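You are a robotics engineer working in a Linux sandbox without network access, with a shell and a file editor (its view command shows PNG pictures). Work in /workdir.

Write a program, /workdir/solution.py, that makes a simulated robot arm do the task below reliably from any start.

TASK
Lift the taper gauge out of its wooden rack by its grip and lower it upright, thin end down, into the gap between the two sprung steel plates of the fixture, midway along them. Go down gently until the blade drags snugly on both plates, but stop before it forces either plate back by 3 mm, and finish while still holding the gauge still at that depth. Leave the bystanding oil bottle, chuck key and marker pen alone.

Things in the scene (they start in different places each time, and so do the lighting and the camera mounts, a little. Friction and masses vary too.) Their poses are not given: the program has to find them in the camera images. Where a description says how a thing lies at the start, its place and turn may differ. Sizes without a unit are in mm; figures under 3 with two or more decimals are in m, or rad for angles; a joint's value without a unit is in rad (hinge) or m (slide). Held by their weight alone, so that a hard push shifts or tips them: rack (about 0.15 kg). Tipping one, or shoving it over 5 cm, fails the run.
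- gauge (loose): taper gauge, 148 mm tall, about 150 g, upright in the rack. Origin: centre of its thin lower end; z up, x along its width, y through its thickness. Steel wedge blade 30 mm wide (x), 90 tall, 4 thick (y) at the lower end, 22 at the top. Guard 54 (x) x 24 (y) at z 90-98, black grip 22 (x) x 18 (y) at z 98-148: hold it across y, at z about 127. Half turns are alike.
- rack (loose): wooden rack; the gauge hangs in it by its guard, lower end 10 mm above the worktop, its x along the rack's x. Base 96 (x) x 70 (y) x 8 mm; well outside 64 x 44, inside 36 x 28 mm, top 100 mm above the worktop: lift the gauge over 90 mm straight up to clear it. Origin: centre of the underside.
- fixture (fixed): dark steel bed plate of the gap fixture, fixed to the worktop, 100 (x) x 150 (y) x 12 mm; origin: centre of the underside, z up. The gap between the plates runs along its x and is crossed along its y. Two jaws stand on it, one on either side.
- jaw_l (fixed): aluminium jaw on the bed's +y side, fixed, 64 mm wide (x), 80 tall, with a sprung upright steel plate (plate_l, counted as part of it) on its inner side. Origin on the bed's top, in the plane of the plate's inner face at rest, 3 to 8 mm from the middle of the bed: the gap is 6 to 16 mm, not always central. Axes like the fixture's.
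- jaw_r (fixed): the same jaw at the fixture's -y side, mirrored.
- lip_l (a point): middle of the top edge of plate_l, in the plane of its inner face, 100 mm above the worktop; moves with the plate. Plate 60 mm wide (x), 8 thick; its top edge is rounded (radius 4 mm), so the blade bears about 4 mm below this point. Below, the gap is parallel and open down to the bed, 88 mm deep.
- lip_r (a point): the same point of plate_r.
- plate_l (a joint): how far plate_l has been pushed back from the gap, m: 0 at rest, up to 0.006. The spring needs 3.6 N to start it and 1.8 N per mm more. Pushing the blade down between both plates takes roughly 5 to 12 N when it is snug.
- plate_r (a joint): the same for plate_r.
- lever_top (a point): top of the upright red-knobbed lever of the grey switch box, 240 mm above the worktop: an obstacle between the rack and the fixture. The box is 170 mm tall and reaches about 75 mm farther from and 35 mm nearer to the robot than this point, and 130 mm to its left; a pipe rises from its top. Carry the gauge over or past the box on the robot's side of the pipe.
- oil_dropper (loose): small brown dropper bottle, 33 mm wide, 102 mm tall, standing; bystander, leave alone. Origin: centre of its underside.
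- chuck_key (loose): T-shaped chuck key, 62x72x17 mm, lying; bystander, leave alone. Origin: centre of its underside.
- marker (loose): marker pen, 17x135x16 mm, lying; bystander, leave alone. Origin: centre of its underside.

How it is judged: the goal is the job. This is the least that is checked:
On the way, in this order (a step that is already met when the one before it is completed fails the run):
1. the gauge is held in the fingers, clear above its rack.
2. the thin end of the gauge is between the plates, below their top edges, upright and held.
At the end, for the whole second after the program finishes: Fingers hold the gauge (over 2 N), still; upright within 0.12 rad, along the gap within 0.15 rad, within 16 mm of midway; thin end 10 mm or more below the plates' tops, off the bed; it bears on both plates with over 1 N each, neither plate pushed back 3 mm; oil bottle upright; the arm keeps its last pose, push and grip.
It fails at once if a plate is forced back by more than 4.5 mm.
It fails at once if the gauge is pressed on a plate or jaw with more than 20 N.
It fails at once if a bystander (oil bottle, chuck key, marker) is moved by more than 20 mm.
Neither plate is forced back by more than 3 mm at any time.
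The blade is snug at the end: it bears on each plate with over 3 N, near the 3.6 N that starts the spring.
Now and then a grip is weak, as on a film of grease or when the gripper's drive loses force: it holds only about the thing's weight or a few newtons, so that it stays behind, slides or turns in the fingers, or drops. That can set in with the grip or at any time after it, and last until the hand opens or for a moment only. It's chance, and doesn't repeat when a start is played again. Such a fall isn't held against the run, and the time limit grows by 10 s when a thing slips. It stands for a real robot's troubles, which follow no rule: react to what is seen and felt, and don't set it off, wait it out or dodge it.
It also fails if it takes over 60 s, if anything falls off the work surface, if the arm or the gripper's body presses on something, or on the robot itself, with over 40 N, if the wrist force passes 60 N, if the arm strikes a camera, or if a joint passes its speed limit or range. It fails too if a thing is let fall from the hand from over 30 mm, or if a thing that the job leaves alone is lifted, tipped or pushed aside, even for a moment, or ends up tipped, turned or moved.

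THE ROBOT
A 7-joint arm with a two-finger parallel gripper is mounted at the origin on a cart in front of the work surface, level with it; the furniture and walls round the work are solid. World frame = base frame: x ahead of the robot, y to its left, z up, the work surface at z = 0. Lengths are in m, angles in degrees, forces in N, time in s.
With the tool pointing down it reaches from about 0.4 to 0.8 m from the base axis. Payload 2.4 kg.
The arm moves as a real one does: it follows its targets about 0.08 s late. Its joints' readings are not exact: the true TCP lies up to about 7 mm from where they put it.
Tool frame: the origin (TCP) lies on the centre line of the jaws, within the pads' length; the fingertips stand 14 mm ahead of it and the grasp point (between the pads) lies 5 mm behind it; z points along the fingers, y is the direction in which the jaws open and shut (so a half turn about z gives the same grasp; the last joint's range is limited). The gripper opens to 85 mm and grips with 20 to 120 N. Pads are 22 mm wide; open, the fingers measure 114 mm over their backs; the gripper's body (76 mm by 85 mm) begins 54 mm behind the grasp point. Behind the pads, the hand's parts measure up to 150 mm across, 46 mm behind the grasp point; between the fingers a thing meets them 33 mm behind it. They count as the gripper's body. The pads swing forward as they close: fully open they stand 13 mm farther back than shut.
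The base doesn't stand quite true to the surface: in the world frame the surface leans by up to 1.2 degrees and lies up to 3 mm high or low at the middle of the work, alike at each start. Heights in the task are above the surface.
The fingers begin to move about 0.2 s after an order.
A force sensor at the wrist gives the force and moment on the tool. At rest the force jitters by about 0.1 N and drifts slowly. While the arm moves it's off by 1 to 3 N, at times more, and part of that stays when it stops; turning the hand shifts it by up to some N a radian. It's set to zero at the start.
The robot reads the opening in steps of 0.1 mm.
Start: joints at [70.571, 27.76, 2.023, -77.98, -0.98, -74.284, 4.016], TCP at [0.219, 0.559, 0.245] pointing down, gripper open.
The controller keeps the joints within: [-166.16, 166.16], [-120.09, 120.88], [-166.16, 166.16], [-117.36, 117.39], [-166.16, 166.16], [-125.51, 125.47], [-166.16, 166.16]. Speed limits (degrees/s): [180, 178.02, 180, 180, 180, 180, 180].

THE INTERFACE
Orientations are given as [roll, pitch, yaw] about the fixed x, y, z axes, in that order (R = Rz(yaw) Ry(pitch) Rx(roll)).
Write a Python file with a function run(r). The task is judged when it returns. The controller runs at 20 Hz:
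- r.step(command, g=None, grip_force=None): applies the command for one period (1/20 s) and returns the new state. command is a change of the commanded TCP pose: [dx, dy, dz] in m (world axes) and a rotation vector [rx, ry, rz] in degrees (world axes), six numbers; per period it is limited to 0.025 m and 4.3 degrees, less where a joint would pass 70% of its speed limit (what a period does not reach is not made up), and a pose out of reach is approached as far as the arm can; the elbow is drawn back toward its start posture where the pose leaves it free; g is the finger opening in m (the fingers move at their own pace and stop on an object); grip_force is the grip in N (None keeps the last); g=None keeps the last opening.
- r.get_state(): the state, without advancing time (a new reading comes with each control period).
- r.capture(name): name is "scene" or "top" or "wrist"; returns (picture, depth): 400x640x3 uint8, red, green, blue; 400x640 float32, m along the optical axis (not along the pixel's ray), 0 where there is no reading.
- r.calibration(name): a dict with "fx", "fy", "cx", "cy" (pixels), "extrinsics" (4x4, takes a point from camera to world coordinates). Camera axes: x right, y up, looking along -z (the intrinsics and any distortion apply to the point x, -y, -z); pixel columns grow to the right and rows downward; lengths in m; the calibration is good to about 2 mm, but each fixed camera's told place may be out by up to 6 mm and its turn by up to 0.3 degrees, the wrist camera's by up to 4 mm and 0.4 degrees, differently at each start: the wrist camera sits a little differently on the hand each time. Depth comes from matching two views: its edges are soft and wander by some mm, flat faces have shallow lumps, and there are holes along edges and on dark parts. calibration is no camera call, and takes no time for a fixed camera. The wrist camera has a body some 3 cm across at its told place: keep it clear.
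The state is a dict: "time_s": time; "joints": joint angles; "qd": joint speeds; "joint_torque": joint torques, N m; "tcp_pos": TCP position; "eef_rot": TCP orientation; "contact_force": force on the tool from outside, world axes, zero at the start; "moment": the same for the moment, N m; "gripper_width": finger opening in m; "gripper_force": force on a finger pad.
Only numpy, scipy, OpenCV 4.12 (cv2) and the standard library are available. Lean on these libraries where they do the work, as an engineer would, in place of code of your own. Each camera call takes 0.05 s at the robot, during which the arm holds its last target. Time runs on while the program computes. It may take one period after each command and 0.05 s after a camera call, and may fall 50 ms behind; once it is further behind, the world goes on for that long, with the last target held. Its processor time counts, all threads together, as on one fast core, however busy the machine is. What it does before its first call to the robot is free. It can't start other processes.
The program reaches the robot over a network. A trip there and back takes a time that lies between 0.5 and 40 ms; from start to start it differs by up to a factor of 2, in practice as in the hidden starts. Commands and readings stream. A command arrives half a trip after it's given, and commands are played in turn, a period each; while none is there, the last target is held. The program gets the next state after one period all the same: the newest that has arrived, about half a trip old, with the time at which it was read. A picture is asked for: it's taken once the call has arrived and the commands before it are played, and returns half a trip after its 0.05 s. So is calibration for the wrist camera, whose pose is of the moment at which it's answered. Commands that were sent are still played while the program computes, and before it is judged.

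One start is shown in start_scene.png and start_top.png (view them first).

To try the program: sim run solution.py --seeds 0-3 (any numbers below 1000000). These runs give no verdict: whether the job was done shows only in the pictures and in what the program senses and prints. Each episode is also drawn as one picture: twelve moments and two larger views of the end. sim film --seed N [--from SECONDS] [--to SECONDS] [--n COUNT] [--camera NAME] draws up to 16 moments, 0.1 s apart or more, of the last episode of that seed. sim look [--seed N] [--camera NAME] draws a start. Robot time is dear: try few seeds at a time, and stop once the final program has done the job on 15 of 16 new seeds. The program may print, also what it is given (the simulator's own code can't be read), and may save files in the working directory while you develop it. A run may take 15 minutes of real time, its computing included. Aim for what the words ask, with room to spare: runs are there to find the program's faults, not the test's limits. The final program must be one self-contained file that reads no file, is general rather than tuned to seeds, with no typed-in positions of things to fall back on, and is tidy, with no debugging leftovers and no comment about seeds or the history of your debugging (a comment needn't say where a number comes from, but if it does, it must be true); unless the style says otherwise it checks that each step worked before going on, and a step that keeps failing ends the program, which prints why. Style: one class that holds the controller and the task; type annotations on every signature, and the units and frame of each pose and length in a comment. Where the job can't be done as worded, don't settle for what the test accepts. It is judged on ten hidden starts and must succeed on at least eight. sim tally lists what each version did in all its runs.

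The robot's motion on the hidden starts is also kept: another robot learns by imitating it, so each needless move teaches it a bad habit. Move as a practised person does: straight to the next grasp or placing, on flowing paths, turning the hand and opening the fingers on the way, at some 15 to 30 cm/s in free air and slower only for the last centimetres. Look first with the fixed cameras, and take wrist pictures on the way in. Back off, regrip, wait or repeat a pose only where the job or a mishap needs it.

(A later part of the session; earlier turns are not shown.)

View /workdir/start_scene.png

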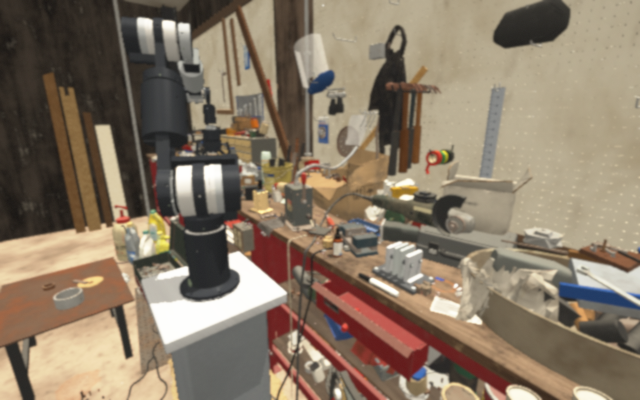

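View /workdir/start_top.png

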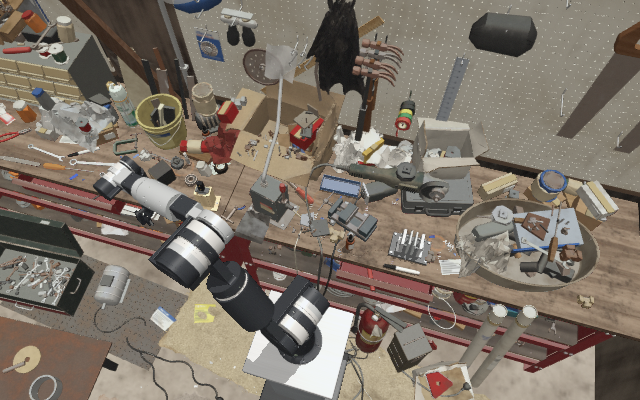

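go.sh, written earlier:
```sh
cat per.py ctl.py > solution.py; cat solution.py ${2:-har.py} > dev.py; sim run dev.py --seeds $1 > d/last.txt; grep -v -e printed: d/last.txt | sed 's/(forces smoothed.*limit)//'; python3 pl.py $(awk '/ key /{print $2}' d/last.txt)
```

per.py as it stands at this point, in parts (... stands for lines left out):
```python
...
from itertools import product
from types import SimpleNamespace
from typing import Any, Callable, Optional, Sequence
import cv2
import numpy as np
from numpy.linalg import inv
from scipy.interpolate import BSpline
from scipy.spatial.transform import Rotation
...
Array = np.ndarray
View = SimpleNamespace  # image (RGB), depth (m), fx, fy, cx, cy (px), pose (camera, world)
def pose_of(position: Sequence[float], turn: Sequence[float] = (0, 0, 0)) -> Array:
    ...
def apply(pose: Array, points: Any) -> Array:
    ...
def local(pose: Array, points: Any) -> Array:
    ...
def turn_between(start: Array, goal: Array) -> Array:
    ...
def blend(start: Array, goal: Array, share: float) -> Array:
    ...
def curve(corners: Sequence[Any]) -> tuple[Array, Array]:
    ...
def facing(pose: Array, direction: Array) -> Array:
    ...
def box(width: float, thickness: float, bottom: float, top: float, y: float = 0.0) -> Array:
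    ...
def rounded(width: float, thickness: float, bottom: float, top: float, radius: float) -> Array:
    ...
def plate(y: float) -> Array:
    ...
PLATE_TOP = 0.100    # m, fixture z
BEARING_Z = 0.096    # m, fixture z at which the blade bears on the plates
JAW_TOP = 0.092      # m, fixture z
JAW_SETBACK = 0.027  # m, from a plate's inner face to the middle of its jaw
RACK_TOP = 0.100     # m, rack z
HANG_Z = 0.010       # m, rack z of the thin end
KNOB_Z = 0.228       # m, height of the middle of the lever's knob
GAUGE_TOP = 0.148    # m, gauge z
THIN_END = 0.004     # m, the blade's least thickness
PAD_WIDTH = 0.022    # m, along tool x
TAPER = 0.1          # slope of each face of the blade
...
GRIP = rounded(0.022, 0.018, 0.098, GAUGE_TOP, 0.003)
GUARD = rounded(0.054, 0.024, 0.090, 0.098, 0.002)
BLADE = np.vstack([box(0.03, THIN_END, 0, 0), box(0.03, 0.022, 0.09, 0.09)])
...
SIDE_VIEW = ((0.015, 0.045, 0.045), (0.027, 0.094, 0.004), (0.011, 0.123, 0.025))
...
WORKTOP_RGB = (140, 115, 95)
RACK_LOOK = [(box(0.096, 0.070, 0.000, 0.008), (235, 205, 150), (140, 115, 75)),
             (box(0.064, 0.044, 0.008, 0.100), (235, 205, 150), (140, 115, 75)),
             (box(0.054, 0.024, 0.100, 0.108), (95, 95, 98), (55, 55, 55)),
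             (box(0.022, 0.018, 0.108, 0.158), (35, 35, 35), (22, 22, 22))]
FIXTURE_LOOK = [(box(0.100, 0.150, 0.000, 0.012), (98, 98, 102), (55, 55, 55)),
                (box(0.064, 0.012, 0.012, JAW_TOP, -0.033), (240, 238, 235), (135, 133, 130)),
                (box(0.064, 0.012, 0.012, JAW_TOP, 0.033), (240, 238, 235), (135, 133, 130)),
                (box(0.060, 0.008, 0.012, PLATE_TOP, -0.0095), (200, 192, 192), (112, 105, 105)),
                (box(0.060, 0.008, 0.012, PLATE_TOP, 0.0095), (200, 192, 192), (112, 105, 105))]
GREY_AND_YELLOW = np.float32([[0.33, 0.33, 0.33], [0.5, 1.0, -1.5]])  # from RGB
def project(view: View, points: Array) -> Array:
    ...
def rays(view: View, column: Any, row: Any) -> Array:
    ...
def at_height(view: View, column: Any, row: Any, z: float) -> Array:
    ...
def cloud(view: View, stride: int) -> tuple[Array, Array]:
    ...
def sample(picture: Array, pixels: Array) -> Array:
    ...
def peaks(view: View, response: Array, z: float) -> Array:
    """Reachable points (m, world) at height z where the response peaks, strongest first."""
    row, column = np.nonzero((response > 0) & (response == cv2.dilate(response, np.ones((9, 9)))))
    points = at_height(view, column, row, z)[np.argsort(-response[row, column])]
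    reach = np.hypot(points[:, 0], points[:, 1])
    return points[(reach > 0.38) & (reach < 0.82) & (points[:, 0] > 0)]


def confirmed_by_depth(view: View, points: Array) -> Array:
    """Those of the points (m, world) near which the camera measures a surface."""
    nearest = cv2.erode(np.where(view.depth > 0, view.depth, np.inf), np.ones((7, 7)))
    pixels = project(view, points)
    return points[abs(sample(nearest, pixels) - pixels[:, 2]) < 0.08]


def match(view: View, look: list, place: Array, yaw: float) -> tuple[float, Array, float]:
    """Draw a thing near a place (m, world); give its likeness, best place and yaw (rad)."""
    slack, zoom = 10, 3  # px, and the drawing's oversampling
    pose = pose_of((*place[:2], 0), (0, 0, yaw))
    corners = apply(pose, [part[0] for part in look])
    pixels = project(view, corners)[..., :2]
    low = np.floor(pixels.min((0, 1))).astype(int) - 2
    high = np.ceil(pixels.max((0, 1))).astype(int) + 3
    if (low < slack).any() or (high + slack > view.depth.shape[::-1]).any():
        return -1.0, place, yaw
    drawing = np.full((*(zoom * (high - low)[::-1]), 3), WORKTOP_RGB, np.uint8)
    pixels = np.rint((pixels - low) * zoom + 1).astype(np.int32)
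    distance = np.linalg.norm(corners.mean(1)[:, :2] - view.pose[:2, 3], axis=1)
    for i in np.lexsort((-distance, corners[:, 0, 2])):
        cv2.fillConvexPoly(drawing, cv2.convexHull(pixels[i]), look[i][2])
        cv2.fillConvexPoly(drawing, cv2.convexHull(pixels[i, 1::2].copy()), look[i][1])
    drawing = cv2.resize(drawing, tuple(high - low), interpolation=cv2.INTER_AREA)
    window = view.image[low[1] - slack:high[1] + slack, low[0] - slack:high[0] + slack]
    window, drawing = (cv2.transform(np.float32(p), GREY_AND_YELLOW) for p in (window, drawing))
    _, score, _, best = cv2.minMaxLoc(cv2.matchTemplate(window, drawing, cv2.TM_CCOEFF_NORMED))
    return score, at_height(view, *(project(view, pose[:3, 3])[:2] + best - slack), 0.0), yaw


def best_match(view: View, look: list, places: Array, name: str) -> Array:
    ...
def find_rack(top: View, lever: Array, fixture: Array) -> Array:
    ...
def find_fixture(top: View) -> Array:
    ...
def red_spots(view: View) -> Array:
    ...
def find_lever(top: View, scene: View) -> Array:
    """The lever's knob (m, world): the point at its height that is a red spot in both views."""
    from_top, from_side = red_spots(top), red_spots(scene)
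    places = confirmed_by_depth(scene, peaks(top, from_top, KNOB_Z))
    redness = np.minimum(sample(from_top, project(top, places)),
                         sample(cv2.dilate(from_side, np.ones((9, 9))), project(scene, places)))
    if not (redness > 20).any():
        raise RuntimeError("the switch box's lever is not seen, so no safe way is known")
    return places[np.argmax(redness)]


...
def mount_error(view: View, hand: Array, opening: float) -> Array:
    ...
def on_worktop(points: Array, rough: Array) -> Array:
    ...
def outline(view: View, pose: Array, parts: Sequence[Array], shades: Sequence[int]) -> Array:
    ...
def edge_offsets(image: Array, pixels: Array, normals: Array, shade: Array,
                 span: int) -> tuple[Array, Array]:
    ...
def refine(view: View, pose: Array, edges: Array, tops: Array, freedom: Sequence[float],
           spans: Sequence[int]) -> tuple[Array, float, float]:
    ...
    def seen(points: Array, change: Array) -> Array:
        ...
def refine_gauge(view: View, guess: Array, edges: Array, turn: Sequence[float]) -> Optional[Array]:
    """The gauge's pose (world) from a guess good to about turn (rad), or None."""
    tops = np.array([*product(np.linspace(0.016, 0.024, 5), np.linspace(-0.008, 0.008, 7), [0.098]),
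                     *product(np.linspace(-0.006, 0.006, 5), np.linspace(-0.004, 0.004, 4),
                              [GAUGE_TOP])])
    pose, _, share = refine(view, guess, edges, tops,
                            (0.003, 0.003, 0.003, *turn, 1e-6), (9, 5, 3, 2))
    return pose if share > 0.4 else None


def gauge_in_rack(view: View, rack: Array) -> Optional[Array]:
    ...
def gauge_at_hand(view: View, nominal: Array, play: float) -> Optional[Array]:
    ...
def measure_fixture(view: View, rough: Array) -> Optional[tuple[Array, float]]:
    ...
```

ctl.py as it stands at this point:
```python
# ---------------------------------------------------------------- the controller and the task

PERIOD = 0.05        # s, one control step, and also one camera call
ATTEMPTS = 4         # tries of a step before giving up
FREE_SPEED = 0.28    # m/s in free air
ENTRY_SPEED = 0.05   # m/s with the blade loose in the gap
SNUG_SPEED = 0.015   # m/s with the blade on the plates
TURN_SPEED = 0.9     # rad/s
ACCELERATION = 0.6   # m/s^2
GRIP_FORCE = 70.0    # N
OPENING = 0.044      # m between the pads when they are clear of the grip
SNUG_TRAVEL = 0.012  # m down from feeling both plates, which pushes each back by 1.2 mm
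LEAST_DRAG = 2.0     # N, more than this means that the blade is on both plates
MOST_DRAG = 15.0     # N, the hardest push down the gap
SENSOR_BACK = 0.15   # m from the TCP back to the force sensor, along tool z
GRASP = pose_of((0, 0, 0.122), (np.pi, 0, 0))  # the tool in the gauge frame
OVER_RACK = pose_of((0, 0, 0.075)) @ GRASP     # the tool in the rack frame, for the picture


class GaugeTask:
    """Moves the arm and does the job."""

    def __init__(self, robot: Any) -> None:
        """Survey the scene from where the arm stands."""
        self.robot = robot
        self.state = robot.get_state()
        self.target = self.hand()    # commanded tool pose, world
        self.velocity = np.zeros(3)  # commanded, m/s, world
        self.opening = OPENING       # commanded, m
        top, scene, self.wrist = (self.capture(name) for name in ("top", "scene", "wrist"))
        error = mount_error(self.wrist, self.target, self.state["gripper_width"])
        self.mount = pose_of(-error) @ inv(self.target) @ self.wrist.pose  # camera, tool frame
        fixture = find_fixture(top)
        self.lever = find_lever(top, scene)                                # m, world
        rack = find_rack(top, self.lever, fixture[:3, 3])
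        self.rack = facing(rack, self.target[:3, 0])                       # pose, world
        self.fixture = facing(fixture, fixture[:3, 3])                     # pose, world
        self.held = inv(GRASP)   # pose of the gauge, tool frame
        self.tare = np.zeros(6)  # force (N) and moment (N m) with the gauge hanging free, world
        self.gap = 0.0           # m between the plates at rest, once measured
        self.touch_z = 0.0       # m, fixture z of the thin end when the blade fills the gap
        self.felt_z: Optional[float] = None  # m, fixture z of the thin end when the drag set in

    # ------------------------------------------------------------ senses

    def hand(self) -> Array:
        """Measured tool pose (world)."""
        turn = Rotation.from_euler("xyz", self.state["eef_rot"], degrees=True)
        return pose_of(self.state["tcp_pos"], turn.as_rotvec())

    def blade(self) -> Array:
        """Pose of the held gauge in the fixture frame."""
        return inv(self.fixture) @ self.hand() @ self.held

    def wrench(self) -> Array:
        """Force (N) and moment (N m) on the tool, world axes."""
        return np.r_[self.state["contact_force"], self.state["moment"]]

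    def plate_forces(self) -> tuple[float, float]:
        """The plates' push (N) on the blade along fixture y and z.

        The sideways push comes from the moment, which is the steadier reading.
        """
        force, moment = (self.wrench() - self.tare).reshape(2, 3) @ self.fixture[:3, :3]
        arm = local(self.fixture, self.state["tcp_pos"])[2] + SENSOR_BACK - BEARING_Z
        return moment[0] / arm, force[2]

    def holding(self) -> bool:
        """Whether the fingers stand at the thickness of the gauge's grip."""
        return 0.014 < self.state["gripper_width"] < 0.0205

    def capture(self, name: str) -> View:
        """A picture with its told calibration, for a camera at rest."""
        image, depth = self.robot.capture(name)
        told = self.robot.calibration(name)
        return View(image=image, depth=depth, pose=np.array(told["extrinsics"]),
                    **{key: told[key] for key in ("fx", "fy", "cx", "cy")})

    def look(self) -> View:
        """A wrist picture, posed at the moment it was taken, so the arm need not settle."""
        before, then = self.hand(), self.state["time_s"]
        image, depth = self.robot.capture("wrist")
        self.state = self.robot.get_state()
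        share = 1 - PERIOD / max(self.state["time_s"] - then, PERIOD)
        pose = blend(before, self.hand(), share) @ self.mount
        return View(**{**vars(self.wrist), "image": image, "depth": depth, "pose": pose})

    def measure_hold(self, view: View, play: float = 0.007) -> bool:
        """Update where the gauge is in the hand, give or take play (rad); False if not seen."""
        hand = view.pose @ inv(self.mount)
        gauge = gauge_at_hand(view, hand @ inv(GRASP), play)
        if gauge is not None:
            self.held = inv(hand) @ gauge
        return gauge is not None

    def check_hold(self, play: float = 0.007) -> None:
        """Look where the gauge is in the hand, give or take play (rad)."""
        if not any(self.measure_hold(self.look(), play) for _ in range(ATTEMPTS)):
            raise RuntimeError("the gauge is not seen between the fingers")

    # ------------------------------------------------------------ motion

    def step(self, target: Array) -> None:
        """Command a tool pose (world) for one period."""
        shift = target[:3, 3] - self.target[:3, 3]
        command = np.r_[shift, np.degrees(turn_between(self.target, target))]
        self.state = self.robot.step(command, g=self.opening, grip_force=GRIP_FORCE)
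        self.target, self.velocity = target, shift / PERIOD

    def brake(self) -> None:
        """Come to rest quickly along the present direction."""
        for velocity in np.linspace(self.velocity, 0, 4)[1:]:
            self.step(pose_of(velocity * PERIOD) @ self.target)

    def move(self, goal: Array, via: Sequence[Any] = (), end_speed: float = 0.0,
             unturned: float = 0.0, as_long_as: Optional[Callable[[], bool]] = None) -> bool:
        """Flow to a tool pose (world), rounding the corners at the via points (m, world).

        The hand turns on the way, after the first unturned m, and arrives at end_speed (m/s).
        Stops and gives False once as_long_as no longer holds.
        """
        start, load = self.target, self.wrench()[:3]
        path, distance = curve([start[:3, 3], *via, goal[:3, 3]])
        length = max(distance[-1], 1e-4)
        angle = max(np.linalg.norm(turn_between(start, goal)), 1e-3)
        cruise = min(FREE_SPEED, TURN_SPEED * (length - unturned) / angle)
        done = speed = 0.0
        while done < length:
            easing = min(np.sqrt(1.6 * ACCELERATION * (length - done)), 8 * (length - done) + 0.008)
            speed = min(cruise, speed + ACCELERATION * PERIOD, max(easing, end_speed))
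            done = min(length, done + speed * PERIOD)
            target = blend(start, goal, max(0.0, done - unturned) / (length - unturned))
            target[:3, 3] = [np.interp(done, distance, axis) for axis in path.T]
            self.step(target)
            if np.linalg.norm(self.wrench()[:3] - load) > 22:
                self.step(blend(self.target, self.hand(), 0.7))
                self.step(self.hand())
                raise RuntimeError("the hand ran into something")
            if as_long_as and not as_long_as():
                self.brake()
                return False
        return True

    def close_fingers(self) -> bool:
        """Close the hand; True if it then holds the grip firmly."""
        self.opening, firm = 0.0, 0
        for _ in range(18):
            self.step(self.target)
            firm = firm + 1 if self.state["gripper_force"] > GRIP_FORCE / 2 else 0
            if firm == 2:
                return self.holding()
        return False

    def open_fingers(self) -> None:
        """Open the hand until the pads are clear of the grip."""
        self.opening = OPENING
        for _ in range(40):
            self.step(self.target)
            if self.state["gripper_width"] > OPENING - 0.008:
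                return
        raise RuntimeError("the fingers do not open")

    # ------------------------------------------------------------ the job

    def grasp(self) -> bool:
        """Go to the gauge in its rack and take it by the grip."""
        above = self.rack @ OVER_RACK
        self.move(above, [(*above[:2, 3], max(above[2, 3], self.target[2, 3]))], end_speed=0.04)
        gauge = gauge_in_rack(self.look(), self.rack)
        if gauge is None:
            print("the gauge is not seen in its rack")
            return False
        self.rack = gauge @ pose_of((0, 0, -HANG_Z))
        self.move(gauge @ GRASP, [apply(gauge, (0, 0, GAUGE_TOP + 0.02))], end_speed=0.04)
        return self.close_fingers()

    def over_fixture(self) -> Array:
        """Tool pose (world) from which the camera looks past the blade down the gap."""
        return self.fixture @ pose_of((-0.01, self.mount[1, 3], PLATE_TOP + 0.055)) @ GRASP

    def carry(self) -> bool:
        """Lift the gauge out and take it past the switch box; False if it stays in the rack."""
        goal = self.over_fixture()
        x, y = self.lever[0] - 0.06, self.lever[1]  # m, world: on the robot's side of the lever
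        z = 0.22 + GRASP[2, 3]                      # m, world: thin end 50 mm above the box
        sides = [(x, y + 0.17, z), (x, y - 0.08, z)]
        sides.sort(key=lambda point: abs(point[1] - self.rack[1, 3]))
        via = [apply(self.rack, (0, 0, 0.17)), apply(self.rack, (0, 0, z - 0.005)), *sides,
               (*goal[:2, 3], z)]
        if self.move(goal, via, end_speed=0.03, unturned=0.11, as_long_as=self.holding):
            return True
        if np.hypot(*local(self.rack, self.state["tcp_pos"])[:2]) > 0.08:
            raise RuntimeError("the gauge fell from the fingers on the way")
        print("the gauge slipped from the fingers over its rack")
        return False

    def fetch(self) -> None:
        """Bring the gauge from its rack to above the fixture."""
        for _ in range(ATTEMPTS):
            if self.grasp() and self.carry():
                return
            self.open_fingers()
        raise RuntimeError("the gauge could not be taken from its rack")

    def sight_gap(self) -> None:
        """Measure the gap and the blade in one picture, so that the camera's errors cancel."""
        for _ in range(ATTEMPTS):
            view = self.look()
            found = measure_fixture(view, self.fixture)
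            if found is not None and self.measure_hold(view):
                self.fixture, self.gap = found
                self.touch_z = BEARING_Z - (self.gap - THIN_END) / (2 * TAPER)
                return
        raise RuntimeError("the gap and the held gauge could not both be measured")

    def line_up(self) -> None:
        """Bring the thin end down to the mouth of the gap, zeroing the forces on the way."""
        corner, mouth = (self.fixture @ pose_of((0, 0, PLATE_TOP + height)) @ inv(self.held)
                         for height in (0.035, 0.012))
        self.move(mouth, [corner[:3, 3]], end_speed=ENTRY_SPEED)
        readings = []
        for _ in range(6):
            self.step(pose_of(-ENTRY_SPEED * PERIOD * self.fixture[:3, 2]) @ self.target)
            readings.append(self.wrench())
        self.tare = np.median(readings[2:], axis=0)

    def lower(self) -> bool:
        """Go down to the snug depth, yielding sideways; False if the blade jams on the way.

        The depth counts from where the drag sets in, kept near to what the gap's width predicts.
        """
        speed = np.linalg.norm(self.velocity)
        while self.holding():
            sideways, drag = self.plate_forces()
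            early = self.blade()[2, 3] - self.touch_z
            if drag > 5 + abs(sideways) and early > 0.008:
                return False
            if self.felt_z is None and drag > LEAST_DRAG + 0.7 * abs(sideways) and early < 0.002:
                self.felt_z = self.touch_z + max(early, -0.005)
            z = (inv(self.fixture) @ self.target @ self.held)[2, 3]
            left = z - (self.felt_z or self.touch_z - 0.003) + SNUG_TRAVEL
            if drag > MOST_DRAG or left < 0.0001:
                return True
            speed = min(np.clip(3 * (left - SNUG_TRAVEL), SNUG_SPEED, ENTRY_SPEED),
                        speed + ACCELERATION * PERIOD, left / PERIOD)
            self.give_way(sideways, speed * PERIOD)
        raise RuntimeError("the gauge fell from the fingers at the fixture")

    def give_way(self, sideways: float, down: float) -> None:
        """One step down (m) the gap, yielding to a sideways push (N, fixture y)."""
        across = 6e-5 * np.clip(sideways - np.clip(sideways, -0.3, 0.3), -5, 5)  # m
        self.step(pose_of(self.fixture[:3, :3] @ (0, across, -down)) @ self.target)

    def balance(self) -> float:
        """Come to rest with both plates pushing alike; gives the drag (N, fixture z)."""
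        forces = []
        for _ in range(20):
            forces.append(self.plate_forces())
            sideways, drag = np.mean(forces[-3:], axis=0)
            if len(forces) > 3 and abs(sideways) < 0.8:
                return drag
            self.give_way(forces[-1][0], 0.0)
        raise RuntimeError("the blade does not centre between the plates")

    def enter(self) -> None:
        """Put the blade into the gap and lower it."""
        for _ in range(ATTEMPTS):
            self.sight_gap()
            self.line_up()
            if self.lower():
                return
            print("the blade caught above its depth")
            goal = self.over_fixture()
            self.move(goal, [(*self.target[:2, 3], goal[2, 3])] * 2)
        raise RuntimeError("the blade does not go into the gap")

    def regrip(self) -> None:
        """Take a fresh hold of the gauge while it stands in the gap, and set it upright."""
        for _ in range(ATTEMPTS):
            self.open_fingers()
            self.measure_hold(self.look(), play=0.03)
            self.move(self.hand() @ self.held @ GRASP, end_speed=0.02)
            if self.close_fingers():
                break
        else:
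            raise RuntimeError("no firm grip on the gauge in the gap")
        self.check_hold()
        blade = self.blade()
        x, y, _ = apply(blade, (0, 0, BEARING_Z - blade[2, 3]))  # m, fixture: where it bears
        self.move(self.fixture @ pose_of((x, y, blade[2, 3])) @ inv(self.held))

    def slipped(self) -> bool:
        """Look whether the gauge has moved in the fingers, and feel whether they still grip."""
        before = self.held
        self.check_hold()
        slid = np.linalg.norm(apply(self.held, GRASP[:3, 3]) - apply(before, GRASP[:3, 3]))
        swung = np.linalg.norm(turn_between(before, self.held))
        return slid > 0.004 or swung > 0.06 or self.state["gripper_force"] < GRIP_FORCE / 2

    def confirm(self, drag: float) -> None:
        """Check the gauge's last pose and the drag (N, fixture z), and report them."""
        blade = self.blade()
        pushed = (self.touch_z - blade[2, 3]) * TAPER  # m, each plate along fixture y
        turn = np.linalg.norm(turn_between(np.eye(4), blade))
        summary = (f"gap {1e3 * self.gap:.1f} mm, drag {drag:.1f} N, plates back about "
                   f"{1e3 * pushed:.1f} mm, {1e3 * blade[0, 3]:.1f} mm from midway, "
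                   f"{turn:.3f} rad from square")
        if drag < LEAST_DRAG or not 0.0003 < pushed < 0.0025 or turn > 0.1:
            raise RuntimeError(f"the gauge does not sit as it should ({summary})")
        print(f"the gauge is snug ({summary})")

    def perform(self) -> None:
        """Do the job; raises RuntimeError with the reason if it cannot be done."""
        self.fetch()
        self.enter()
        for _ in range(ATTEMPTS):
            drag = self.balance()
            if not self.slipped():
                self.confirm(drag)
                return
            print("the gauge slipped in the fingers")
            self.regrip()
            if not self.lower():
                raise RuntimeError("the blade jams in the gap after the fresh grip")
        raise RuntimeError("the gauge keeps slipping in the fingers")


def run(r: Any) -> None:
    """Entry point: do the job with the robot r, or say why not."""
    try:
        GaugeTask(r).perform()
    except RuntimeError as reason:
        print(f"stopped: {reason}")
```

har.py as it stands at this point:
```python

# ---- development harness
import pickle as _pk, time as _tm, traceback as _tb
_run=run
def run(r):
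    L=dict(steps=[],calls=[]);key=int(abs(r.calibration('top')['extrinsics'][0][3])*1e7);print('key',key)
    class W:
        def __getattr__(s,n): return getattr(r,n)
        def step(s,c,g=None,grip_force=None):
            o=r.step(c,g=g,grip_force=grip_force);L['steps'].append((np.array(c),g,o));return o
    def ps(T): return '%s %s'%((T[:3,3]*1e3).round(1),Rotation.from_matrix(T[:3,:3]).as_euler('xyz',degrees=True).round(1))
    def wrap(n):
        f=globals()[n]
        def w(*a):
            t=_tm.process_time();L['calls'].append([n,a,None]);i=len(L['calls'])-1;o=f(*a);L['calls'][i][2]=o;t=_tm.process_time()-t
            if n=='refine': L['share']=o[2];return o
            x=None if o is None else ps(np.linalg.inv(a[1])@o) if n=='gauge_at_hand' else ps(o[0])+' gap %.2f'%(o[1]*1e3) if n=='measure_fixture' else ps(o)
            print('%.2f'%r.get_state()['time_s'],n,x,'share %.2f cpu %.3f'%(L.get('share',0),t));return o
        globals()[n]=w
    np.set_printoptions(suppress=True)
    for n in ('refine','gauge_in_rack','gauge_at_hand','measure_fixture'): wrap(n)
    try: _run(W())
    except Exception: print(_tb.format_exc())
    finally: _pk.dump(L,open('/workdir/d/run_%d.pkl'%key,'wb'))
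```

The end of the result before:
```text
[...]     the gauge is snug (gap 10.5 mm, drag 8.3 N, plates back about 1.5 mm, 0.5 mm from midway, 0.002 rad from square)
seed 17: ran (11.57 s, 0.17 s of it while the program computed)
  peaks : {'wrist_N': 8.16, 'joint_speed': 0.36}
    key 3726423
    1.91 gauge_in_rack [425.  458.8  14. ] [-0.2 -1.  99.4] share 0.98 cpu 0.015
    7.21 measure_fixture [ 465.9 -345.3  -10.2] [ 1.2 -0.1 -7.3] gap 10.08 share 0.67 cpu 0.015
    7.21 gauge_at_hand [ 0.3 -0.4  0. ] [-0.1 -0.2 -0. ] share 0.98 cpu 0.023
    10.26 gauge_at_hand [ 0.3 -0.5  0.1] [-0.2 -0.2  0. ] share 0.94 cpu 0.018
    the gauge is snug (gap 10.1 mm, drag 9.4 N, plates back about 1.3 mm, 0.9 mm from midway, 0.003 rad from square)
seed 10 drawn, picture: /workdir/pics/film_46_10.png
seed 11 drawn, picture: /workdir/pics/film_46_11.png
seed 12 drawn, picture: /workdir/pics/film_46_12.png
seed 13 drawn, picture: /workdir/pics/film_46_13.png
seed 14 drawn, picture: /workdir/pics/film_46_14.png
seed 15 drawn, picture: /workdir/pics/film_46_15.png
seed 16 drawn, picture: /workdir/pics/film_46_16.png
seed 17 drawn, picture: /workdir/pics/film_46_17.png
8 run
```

```bash
cd /workdir; python3 - <<'E'
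s=open('per.py').read()
a=s.index("def confirmed_by_depth");b=s.index("def match(")
s=s[:a]+'''def depth_miss(view: View, points: Array) -> Array:
    """How far (m, along the optical axis) the points (m, world) are from a measured surface."""
    nearest = cv2.erode(np.where(view.depth > 0, view.depth, np.inf), np.ones((7, 7)))
    pixels = project(view, points)
    return abs(sample(nearest, pixels) - pixels[:, 2])


def confirmed_by_depth(view: View, points: Array) -> Array:
    """Those of the points (m, world) near which the camera measures a surface."""
    return points[depth_miss(view, points) < 0.08]


'''+s[b:]
s=s.replace("return places[np.argmax(redness)]","return places[np.argmax(redness * (1 - depth_miss(scene, places) / 0.15))]")
open('per.py','w').write(s)

s=open('ctl.py').read()
s=s.replace('''    def capture(self''','''    def gripping(self) -> bool:
        """Whether the fingers hold the grip and press on it as ordered."""
        return self.holding() and self.state["gripper_force"] > GRIP_FORCE / 2

    def capture(self''')
s=s.replace('''            firm = firm + 1 if self.state["gripper_force"] > GRIP_FORCE / 2 else 0
            if firm == 2:
                return self.holding()''','''            firm = firm + 1 if self.gripping() else 0
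            if firm == 2:
                return True''')
s=s.replace('''    def check_hold(self, play: float = 0.007) -> None:
        """Look where the gauge is in the hand, give or take play (rad)."""
        if not any(self.measure_hold(self.look(), play) for''','''    def check_hold(self) -> None:
        """Look where the gauge is in the closed hand."""
        if not any(self.measure_hold(self.look()) for''')
a=s.index("        if self.move(goal, via, end_speed=0.03");b=s.index("    def fetch")
s=s[:a]+'''
        def at_rack() -> bool:
            return np.hypot(*local(self.rack, self.state["tcp_pos"])[:2]) < 0.03

        def secure() -> bool:
            return self.gripping() if at_rack() else self.holding()

        if self.move(goal, via, end_speed=0.03, unturned=0.11, as_long_as=secure):
            return True
        recoverable = at_rack()
        self.brake()
        if not recoverable:
            raise RuntimeError("the gauge fell from the fingers on the way")
        print("the grip failed over the rack")
        self.hang_up()
        return False

    def hang_up(self) -> None:
        """Let the gauge back down into its rack, if it is still in the fingers."""
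        if self.holding() and self.measure_hold(self.look()):
            goal = self.rack @ pose_of((0, 0, HANG_Z + 0.002)) @ inv(self.held)
            if not self.move(goal, [(*goal[:2, 3], self.target[2, 3])] * 2,
                             as_long_as=self.holding):
                self.brake()

'''+s[b:]
s=s.replace('''            if as_long_as and not as_long_as():
                self.brake()
''','''            if as_long_as and not as_long_as():
''').replace("Stops and gives False once as_long_as no longer holds.","Breaks off and gives False once as_long_as no longer holds.")
a=s.index("    def lower(");b=s.index("    def give_way")
s=s[:a]+'''    def lower(self) -> bool:
        """Go down to the snug depth, yielding sideways; False if the blade catches or is lost.

        The depth counts from where the drag sets in, kept near to what the gap's width predicts.
        """
        speed = np.linalg.norm(self.velocity)
        while self.holding():
            sideways, drag = self.plate_forces()
            early = self.blade()[2, 3] - self.touch_z  # m, fixture z
            if early > 0.004 and drag > min(3.5 + abs(sideways), 8):
                self.step(self.hand())
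                return False
            if self.felt_z is None and early < 0.003 and drag > LEAST_DRAG + 0.7 * abs(sideways):
                self.felt_z = self.touch_z + max(early, -0.004)
            z = (inv(self.fixture) @ self.target @ self.held)[2, 3]
            left = z - (self.felt_z or self.touch_z - 0.003) + SNUG_TRAVEL  # m, fixture z
            if drag > MOST_DRAG or left < 0.0001:
                return True
            speed = min(np.clip(3 * (left - SNUG_TRAVEL), SNUG_SPEED, ENTRY_SPEED),
                        speed + ACCELERATION * PERIOD, left / PERIOD)
            self.give_way(sideways, speed * PERIOD)
        return False

'''+s[b:]
a=s.index("    def balance(");b=s.index("def run(")
s=s[:a]+'''    def balance(self) -> Array:
        """Come to rest with both plates pushing alike; gives their push (N, fixture y and z)."""
        forces = []
        for _ in range(20):
            forces.append(self.plate_forces())
            push = np.mean(forces[-3:], axis=0)
            if len(forces) > 3 and abs(push[0]) < 0.8:
                break
            self.give_way(forces[-1][0], 0.0)
        return push

    def withdraw(self) -> None:
        """Pull the blade straight out of the gap, to look again."""
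        goal = self.over_fixture()
        self.move(goal, [(*self.target[:2, 3], goal[2, 3])] * 2)

    def regrip(self) -> None:
        """Take a fresh hold of the gauge while it stands in the gap, and set it upright."""
        for _ in range(ATTEMPTS):
            lost = not self.holding()
            self.open_fingers()
            if lost:
                self.move(self.fixture @ pose_of((0, 0, self.touch_z + 0.015)) @ GRASP)
                self.held = inv(self.target) @ self.fixture @ pose_of((0, 0, self.touch_z))
            self.measure_hold(self.look(), play=0.03)
            self.move(self.hand() @ self.held @ GRASP, end_speed=0.02)
            if self.close_fingers():
                break
        else:
            raise RuntimeError("no firm grip on the gauge in the gap")
        self.check_hold()
        blade = self.blade()
        x, y, _ = apply(blade, (0, 0, BEARING_Z - blade[2, 3]))  # m, fixture: where it bears
        self.move(self.fixture @ pose_of((x, y, blade[2, 3])) @ inv(self.held))

    def slipped(self) -> bool:
        """Look whether the gauge has moved in the fingers, and feel whether they still grip."""
        before = self.held
        self.check_hold()
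        slid = np.linalg.norm(apply(self.held, GRASP[:3, 3]) - apply(before, GRASP[:3, 3]))
        swung = np.linalg.norm(turn_between(before, self.held))
        return slid > 0.004 or swung > 0.06 or not self.gripping()

    def confirm(self, sideways: float, drag: float) -> None:
        """Check the gauge's last pose and the plates' push (N, fixture y and z), and report."""
        blade = self.blade()
        pushed = (self.touch_z - blade[2, 3]) * TAPER  # m, each plate along fixture y
        turn = np.linalg.norm(turn_between(np.eye(4), blade))
        summary = (f"gap {1e3 * self.gap:.1f} mm, drag {drag:.1f} N, sideways {sideways:.1f} N, "
                   f"plates back about {1e3 * pushed:.1f} mm, "
                   f"{1e3 * blade[0, 3]:.1f} mm from midway, {turn:.3f} rad from square")
        snug = drag > LEAST_DRAG and abs(sideways) < 2 and 0.0003 < pushed < 0.0025
        if not snug or turn > 0.1 or abs(blade[0, 3]) > 0.012:
            raise RuntimeError(f"the gauge does not sit as it should ({summary})")
        print(f"the gauge is snug ({summary})")

    def seat(self) -> None:
        """Lower the gauge from the mouth of the gap until it is snug and firmly held."""
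        for _ in range(ATTEMPTS):
            push = self.balance() if self.lower() else None
            lost = not self.holding()
            slipped = lost or self.slipped()
            if push is not None and not slipped:
                self.confirm(*push)
                return
            if lost or (slipped and self.blade()[2, 3] < self.touch_z + 0.005):
                print("the gauge slipped in the fingers and stands in the gap")
                self.regrip()
            else:
                print("the blade caught above its depth")
                self.withdraw()
                self.sight_gap()
                self.line_up()
        raise RuntimeError("the gauge keeps slipping or catching in the gap")

    def perform(self) -> None:
        """Do the job; raises RuntimeError with the reason if it cannot be done."""
        self.fetch()
        self.sight_gap()
        self.line_up()
        self.seat()


'''+s[b:]
s=s.replace("/ (2 * TAPER)\n","/ (2 * TAPER)\n                self.felt_z = None\n")
open('ctl.py','w').write(s)

h=open('har.py').read()
h=h.replace("            o=r.step(c,g=g,grip_force=grip_force);","""            st=r.get_state();p=st['tcp_pos'];fake=None
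            if F['on'] and g>.02: F['on']=False;F['done']=True
            if not F['done'] and g==0:
                if mode==0:
                    F['on']=True
                    if p[2]<.175: g=.0195;fake=70
                if mode in(1,5) and p[1]<0 and p[2]<.21 and st['contact_force'][2]>1.5: F['on']=True
                if mode==3 and p[1]<0 and p[2]<.205: F['on']=True
                if mode in(1,3,5) and F['on']:
                    F['n']+=1
                    if mode!=3 or F['n']<5: g=.0186;fake=70
                if mode==2 and p[1]<.1: g=.0181;F['done']=True
                if mode==4 and p[2]>.17: F['on']=True
                if mode==4 and F['on']: fake=2
            o=r.step(c,g=g,grip_force=grip_force)
            if fake and o['gripper_width']<.0205: o=dict(o,gripper_force=fake)
            """).replace("    class W:","    mode=MODES[key];print('mode',mode);F=dict(on=False,done=False,n=0)\n    class W:")
h+="MODES={3889124:0,3696133:3,3935775:1,3898100:2,3960437:4,3726423:3}\n"
open('har2.py','w').write(h)
E
sh go.sh 12-17 har2.py
```

View /workdir/d/p.png

```text
seed 12: ran (14.99 s, 0.18 s of it while the program computed)
  peaks : {'wrist_N': 6.95, 'joint_speed': 0.29}
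    key 3889124
    mode 0
    2.02 gauge_in_rack [458.9 447.   15.5] [ 0.5 -0.9 83.5] share 0.99 cpu 0.013
    the grip failed over the rack
    3.84 gauge_at_hand [-0.5  1.4 -0.9] [ 0.  -2.6 -0. ] share 0.46 cpu 0.021
    5.08 gauge_in_rack [459.  446.9  15.5] [ 0.5 -0.9 83.7] share 0.99 cpu 0.015
    10.21 measure_fixture [ 496.5 -294.8   -6.2] [  1.4   0.2 -18.1] gap 14.06 share 0.69 cpu 0.015
    10.21 gauge_at_hand [-0.4  0.1 -0.2] [-0.   0.1 -0.1] share 0.96 cpu 0.021
    13.68 gauge_at_hand [-0.4  0.1 -0.2] [-0.   0.1 -0. ] share 0.98 cpu 0.017
    the gauge is snug (gap 14.1 mm, drag 8.3 N, sideways -0.4 N, plates back about 1.6 mm, 0.6 mm from midway, 0.001 rad from square)
seed 13: ran (13.12 s, 0.18 s of it while the program computed)
  peaks : {'wrist_N': 7.68, 'joint_speed': 0.31}
    key 3696133
    mode 3
    2.19 gauge_in_rack [507.7 455.2  14.9] [ 0.3 -1.1 70.3] share 0.98 cpu 0.013
    7.47 measure_fixture [ 493.6 -314.2   -7.7] [  1.2  -0.2 -13.3] gap 15.48 share 0.83 cpu 0.013
    7.47 gauge_at_hand [-0.3 -0.4 -0.4] [-0.2  0.1 -0. ] share 0.98 cpu 0.024
    9.16 gauge_at_hand [  2.8  -0.5 -39.2] [ 0.1 -2.  -0.1] share 0.76 cpu 0.019
    the gauge slipped in the fingers and stands in the gap
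    10.14 gauge_at_hand [  0.   -0.7 -25.1] [0.3 0.1 0.4] share 0.64 cpu 0.019
    11.18 gauge_at_hand [ 0.7  0.4 -0.5] [ 0.1 -0.6 -0.1] share 0.94 cpu 0.017
    11.81 gauge_at_hand [ 0.5  0.4 -0.3] [ 0.1 -0.5 -0. ] share 0.96 cpu 0.016
    the gauge is snug (gap 15.5 mm, drag 8.3 N, sideways 0.1 N, plates back about 1.4 mm, 0.7 mm from midway, 0.001 rad from square)
seed 14: ran (15.52 s, 0.17 s of it while the program computed)
  peaks : {'wrist_N': 6.93, 'joint_speed': 0.28}
    key 3935775
    mode 1
    1.78 gauge_in_rack [421.4 483.9  13.7] [ 0.3 -1.1 91.8] share 0.96 cpu 0.013
    6.86 measure_fixture [ 451.  -256.7   -8.9] [ 1.2 -0.7 21.2] gap 10.31 share 0.88 cpu 0.015
    6.86 gauge_at_hand [-0.2 -0.  -0.5] [ 0.  0. -0.] share 0.99 cpu 0.028
    9.84 gauge_at_hand [ 0.6 -0.7  8.4] [-0.3 -0.3 -0. ] share 0.77 cpu 0.019
    the gauge slipped in the fingers and stands in the gap
    10.32 gauge_at_hand [ 1.5 -1.4  8. ] [-0.6 -0.9 -0.2] share 0.86 cpu 0.030
    11.15 gauge_at_hand [-1.   0.3 -0.1] [ 0.   0.6 -0. ] share 0.97 cpu 0.025
    12.03 gauge_at_hand [-0.6  0.1  8.2] [-0.1  0.2 -0. ] share 0.84 cpu 0.031
    the gauge slipped in the fingers and stands in the gap
    12.50 gauge_at_hand [ 0.9 -1.2  8.8] [-0.7 -0.6 -0.3] share 0.82 cpu 0.017
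    13.33 gauge_at_hand [-1.9  0.5 -0.5] [ 0.1  1.  -0. ] share 0.96 cpu 0.026
    14.22 gauge_at_hand [-1.8  0.3 -0.6] [-0.1  0.9 -0. ] share 0.96 cpu 0.021
    the gauge is snug (gap 10.3 mm, drag 8.5 N, sideways 0.7 N, plates back about 1.3 mm, 1.1 mm from midway, 0.004 rad from square)
seed 15: ran (12.08 s, 0.17 s of it while the program computed)
  peaks : {'wrist_N': 7.72, 'joint_speed': 0.29}
    key 3898100
    mode 2
    2.15 gauge_in_rack [497.3 411.1  15.2] [ 0.5 -0.5 80.5] share 0.92 cpu 0.013
    7.43 measure_fixture [ 479.2 -338.6   -7.5] [  1.5   0.7 -25.7] gap 12.45 share 0.78 cpu 0.012
    7.43 gauge_at_hand [-0.2  0.5 -3. ] [ 0.1  0.  -0. ] share 0.97 cpu 0.029
    10.77 gauge_at_hand [ 0.1  0.2 -3. ] [-0.  -0.2  0. ] share 0.87 cpu 0.020
    the gauge is snug (gap 12.4 mm, drag 8.3 N, sideways -0.5 N, plates back about 1.5 mm, 1.3 mm from midway, 0.006 rad from square)
seed 16: ran (15.75 s, 0.17 s of it while the program computed)
  peaks : {'wrist_N': 7.29, 'joint_speed': 0.32}
    key 3960437
    mode 4
    2.04 gauge_in_rack [500.7 504.4  16.2] [ -0.2  -0.9 105.1] share 0.97 cpu 0.017
    the grip failed over the rack
    3.87 gauge_at_hand [-0.2 -0.3 -0.2] [-0.2  0.1 -0.1] share 1.00 cpu 0.026
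    5.79 gauge_in_rack [500.1 504.6  15.9] [ -0.2  -0.9 105.1] share 0.95 cpu 0.013
    11.37 measure_fixture [ 479.4 -349.8   -7.5] [ 1.1 -0.4 10.1] gap 10.59 share 0.86 cpu 0.016
    11.37 gauge_at_hand [-0.4 -0.1 -0.2] [-0.1  0.1 -0. ] share 1.00 cpu 0.020
    14.44 gauge_at_hand [-0.5 -0.  -0.1] [-0.   0.2  0. ] share 0.96 cpu 0.023
    the gauge is snug (gap 10.6 mm, drag 7.8 N, sideways 0.3 N, plates back about 1.5 mm, 0.3 mm from midway, 0.001 rad from square)
seed 17: ran (12.73 s, 0.21 s of it while the program computed)
  peaks : {'wrist_N': 9.09, 'joint_speed': 0.36}
    key 3726423
    mode 3
    1.94 gauge_in_rack [425.  458.8  14.1] [-0.2 -1.  99.4] share 0.98 cpu 0.012
    7.24 measure_fixture [ 464.8 -345.1  -10.1] [ 1.2 -0.2 -7.3] gap 10.12 share 0.69 cpu 0.012
    7.24 gauge_at_hand [ 0.4 -0.4 -0.1] [-0.1 -0.3 -0. ] share 1.00 cpu 0.019
    9.09 gauge_at_hand [ 0.2 -0.4 -9.9] [-0.2 -0.3  0. ] share 0.97 cpu 0.021
    the gauge slipped in the fingers and stands in the gap
    9.58 gauge_at_hand [  0.5  -0.4 -11.7] [-0.4 -0.6 -0.1] share 0.99 cpu 0.019
    10.47 gauge_at_hand [-0.5 -0.1  0.1] [-0.1  0.3  0. ] share 0.96 cpu 0.021
    11.42 gauge_at_hand [-0.5 -0.1  0.1] [-0.1  0.3 -0. ] share 0.94 cpu 0.023
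    the gauge is snug (gap 10.1 mm, drag 9.6 N, sideways 0.7 N, plates back about 1.4 mm, 1.5 mm from midway, 0.004 rad from square)
seed 12 drawn, picture: /workdir/pics/film_52_12.png
seed 13 drawn, picture: /workdir/pics/film_52_13.png
seed 14 drawn, picture: /workdir/pics/film_52_14.png
seed 15 drawn, picture: /workdir/pics/film_52_15.png
seed 16 drawn, picture: /workdir/pics/film_52_16.png
seed 17 drawn, picture: /workdir/pics/film_52_17.png
6 run
```

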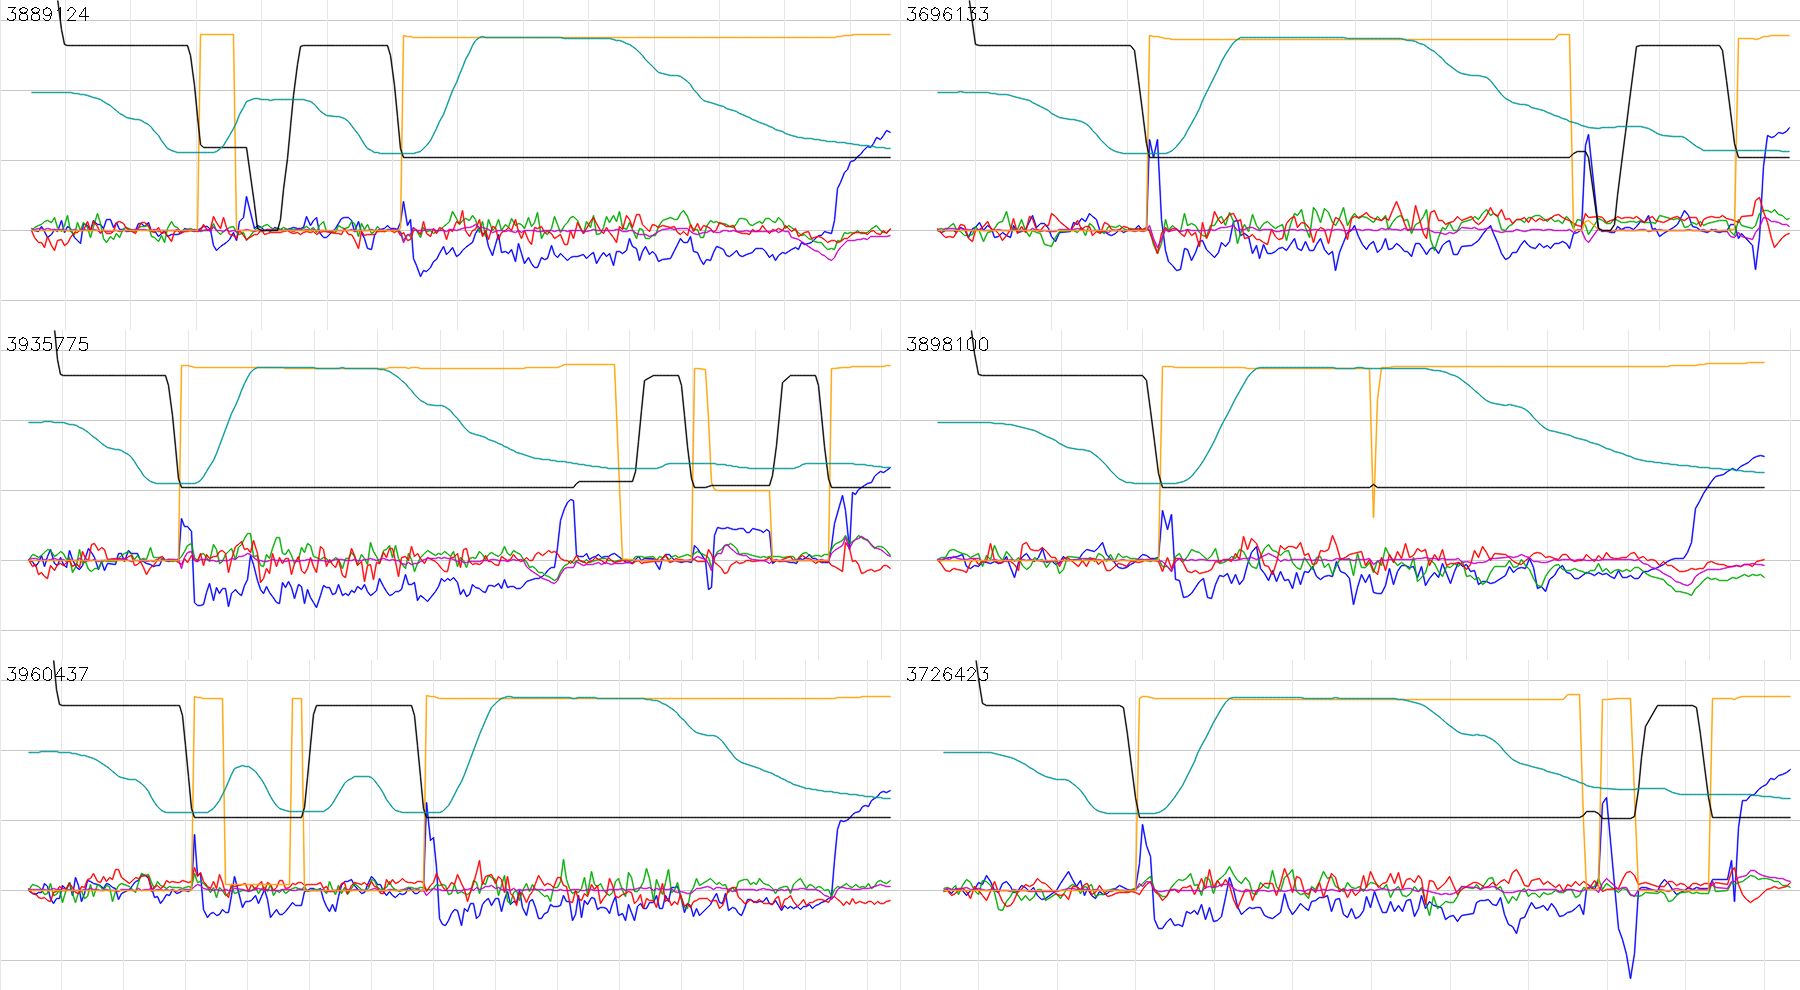

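```bash
cd /workdir; python3 - <<'E'
s=open('per.py').read()
s=s.replace("    return pose if share > 0.4 else None","""    pixels = project(view, apply(pose, tops))
    at_depth = abs(sample(view.depth, pixels) - pixels[:, 2]) < 0.0025
    return pose if share > 0.5 and at_depth.sum() >= 6 else None""")
open('per.py','w').write(s)
s=open('ctl.py').read()
s=s.replace('''    def over_fixture''','''    def grasp_anew(self) -> bool:
        """Close the open hand on the gauge that stands between its fingers."""
        self.measure_hold(self.look(), play=0.03)
        self.move(self.hand() @ self.held @ GRASP, end_speed=0.02)
        self.held = inv(GRASP)
        return self.close_fingers()

    def over_fixture''')
s=s.replace('''            self.measure_hold(self.look(), play=0.03)
            self.move(self.hand() @ self.held @ GRASP, end_speed=0.02)
            if self.close_fingers():''','''            if self.grasp_anew():''')
s=s.replace('''            if self.grasp() and self.carry():
''','''            at_grip = np.linalg.norm(local(self.rack, self.target[:3, 3])) < HANG_Z + GAUGE_TOP
            grasped = self.grasp_anew() if at_grip else self.grasp()
            if grasped and self.carry():
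''')
s=s.replace("end_speed=0.04)\n        return self.close_fingers()","end_speed=0.04)\n        self.held = inv(GRASP)\n        return self.close_fingers()")
open('ctl.py','w').write(s)
E
cat > t4.py <<'E'
import pickle,glob,per,re
from per import *
for f in sorted(glob.glob('d/run_*')):
    for n,a,o in pickle.load(open(f,'rb'))['calls']:
        if n!='refine' and getattr(per,n)(*a) is None: print('rejected',f,n)
T=open('d/l12.txt').read();seed={}
for b in T.split('seed ')[1:]:
    m=re.search(r"top \{.*?\[\[.*?,.*?,.*?,\s*(\S+?)\]",b,re.S)
    if m: seed[int(abs(float(m[1]))*1e5)]=b.split(':')[0]
for f in sorted(glob.glob('d/cap*')):
    o=pickle.load(open(f,'rb'));v=View(image=o['top'][0][0],depth=o['top'][0][1],pose=o['top'][1]['extrinsics'],**o['top'][1]);F=find_fixture(v);y=np.arctan2(F[1,0],F[0,0]);sc=[]
    for g in np.arange(4,19)/1e3:
        L=[FIXTURE_LOOK[0]]+[(box(.064,.012,.012,.092,s*(g/2+.027)),*FIXTURE_LOOK[1][1:]) for s in(-1,1)]+[(box(.06,.008,.012,.1,s*(g/2+.004)),*FIXTURE_LOOK[3][1:]) for s in(-1,1)]
        sc.append(max(match(v,L,F[:3,3]+(0,d,0),y)[0] for d in(0,.001,.002,.003)))
    print(f[6:13],seed.get(int(f[6:11])),4+np.argmax(sc),end=' | ')
E
python3 t4.py
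```

```text
rejected d/run_3889124.pkl gauge_at_hand
3634444 20 16 | 3675527 22 12 | 3677353 None 13 | 3685569 None 12 | 3686066 None 15 | 3696133 13 18 | 3697468 None 13 | 3699447 None 10 | 3709462 21 12 | 3712566 None 12 | 3726423 17 12 | 3808954 None 14 | 3815607 27 13 | 3838358 None 14 | 3857101 None 14 | 3865966 23 15 | 3880357 25 16 | 3884591 19 14 | 3889124 12 17 | 3898100 15 15 | 3909303 26 8 | 3924053 None 13 | 3934858 None 14 | 3935775 14 13 | 3945683 None 15 | 3958686 None 14 | 3960437 16 12 | 3989529 18 9 |
```

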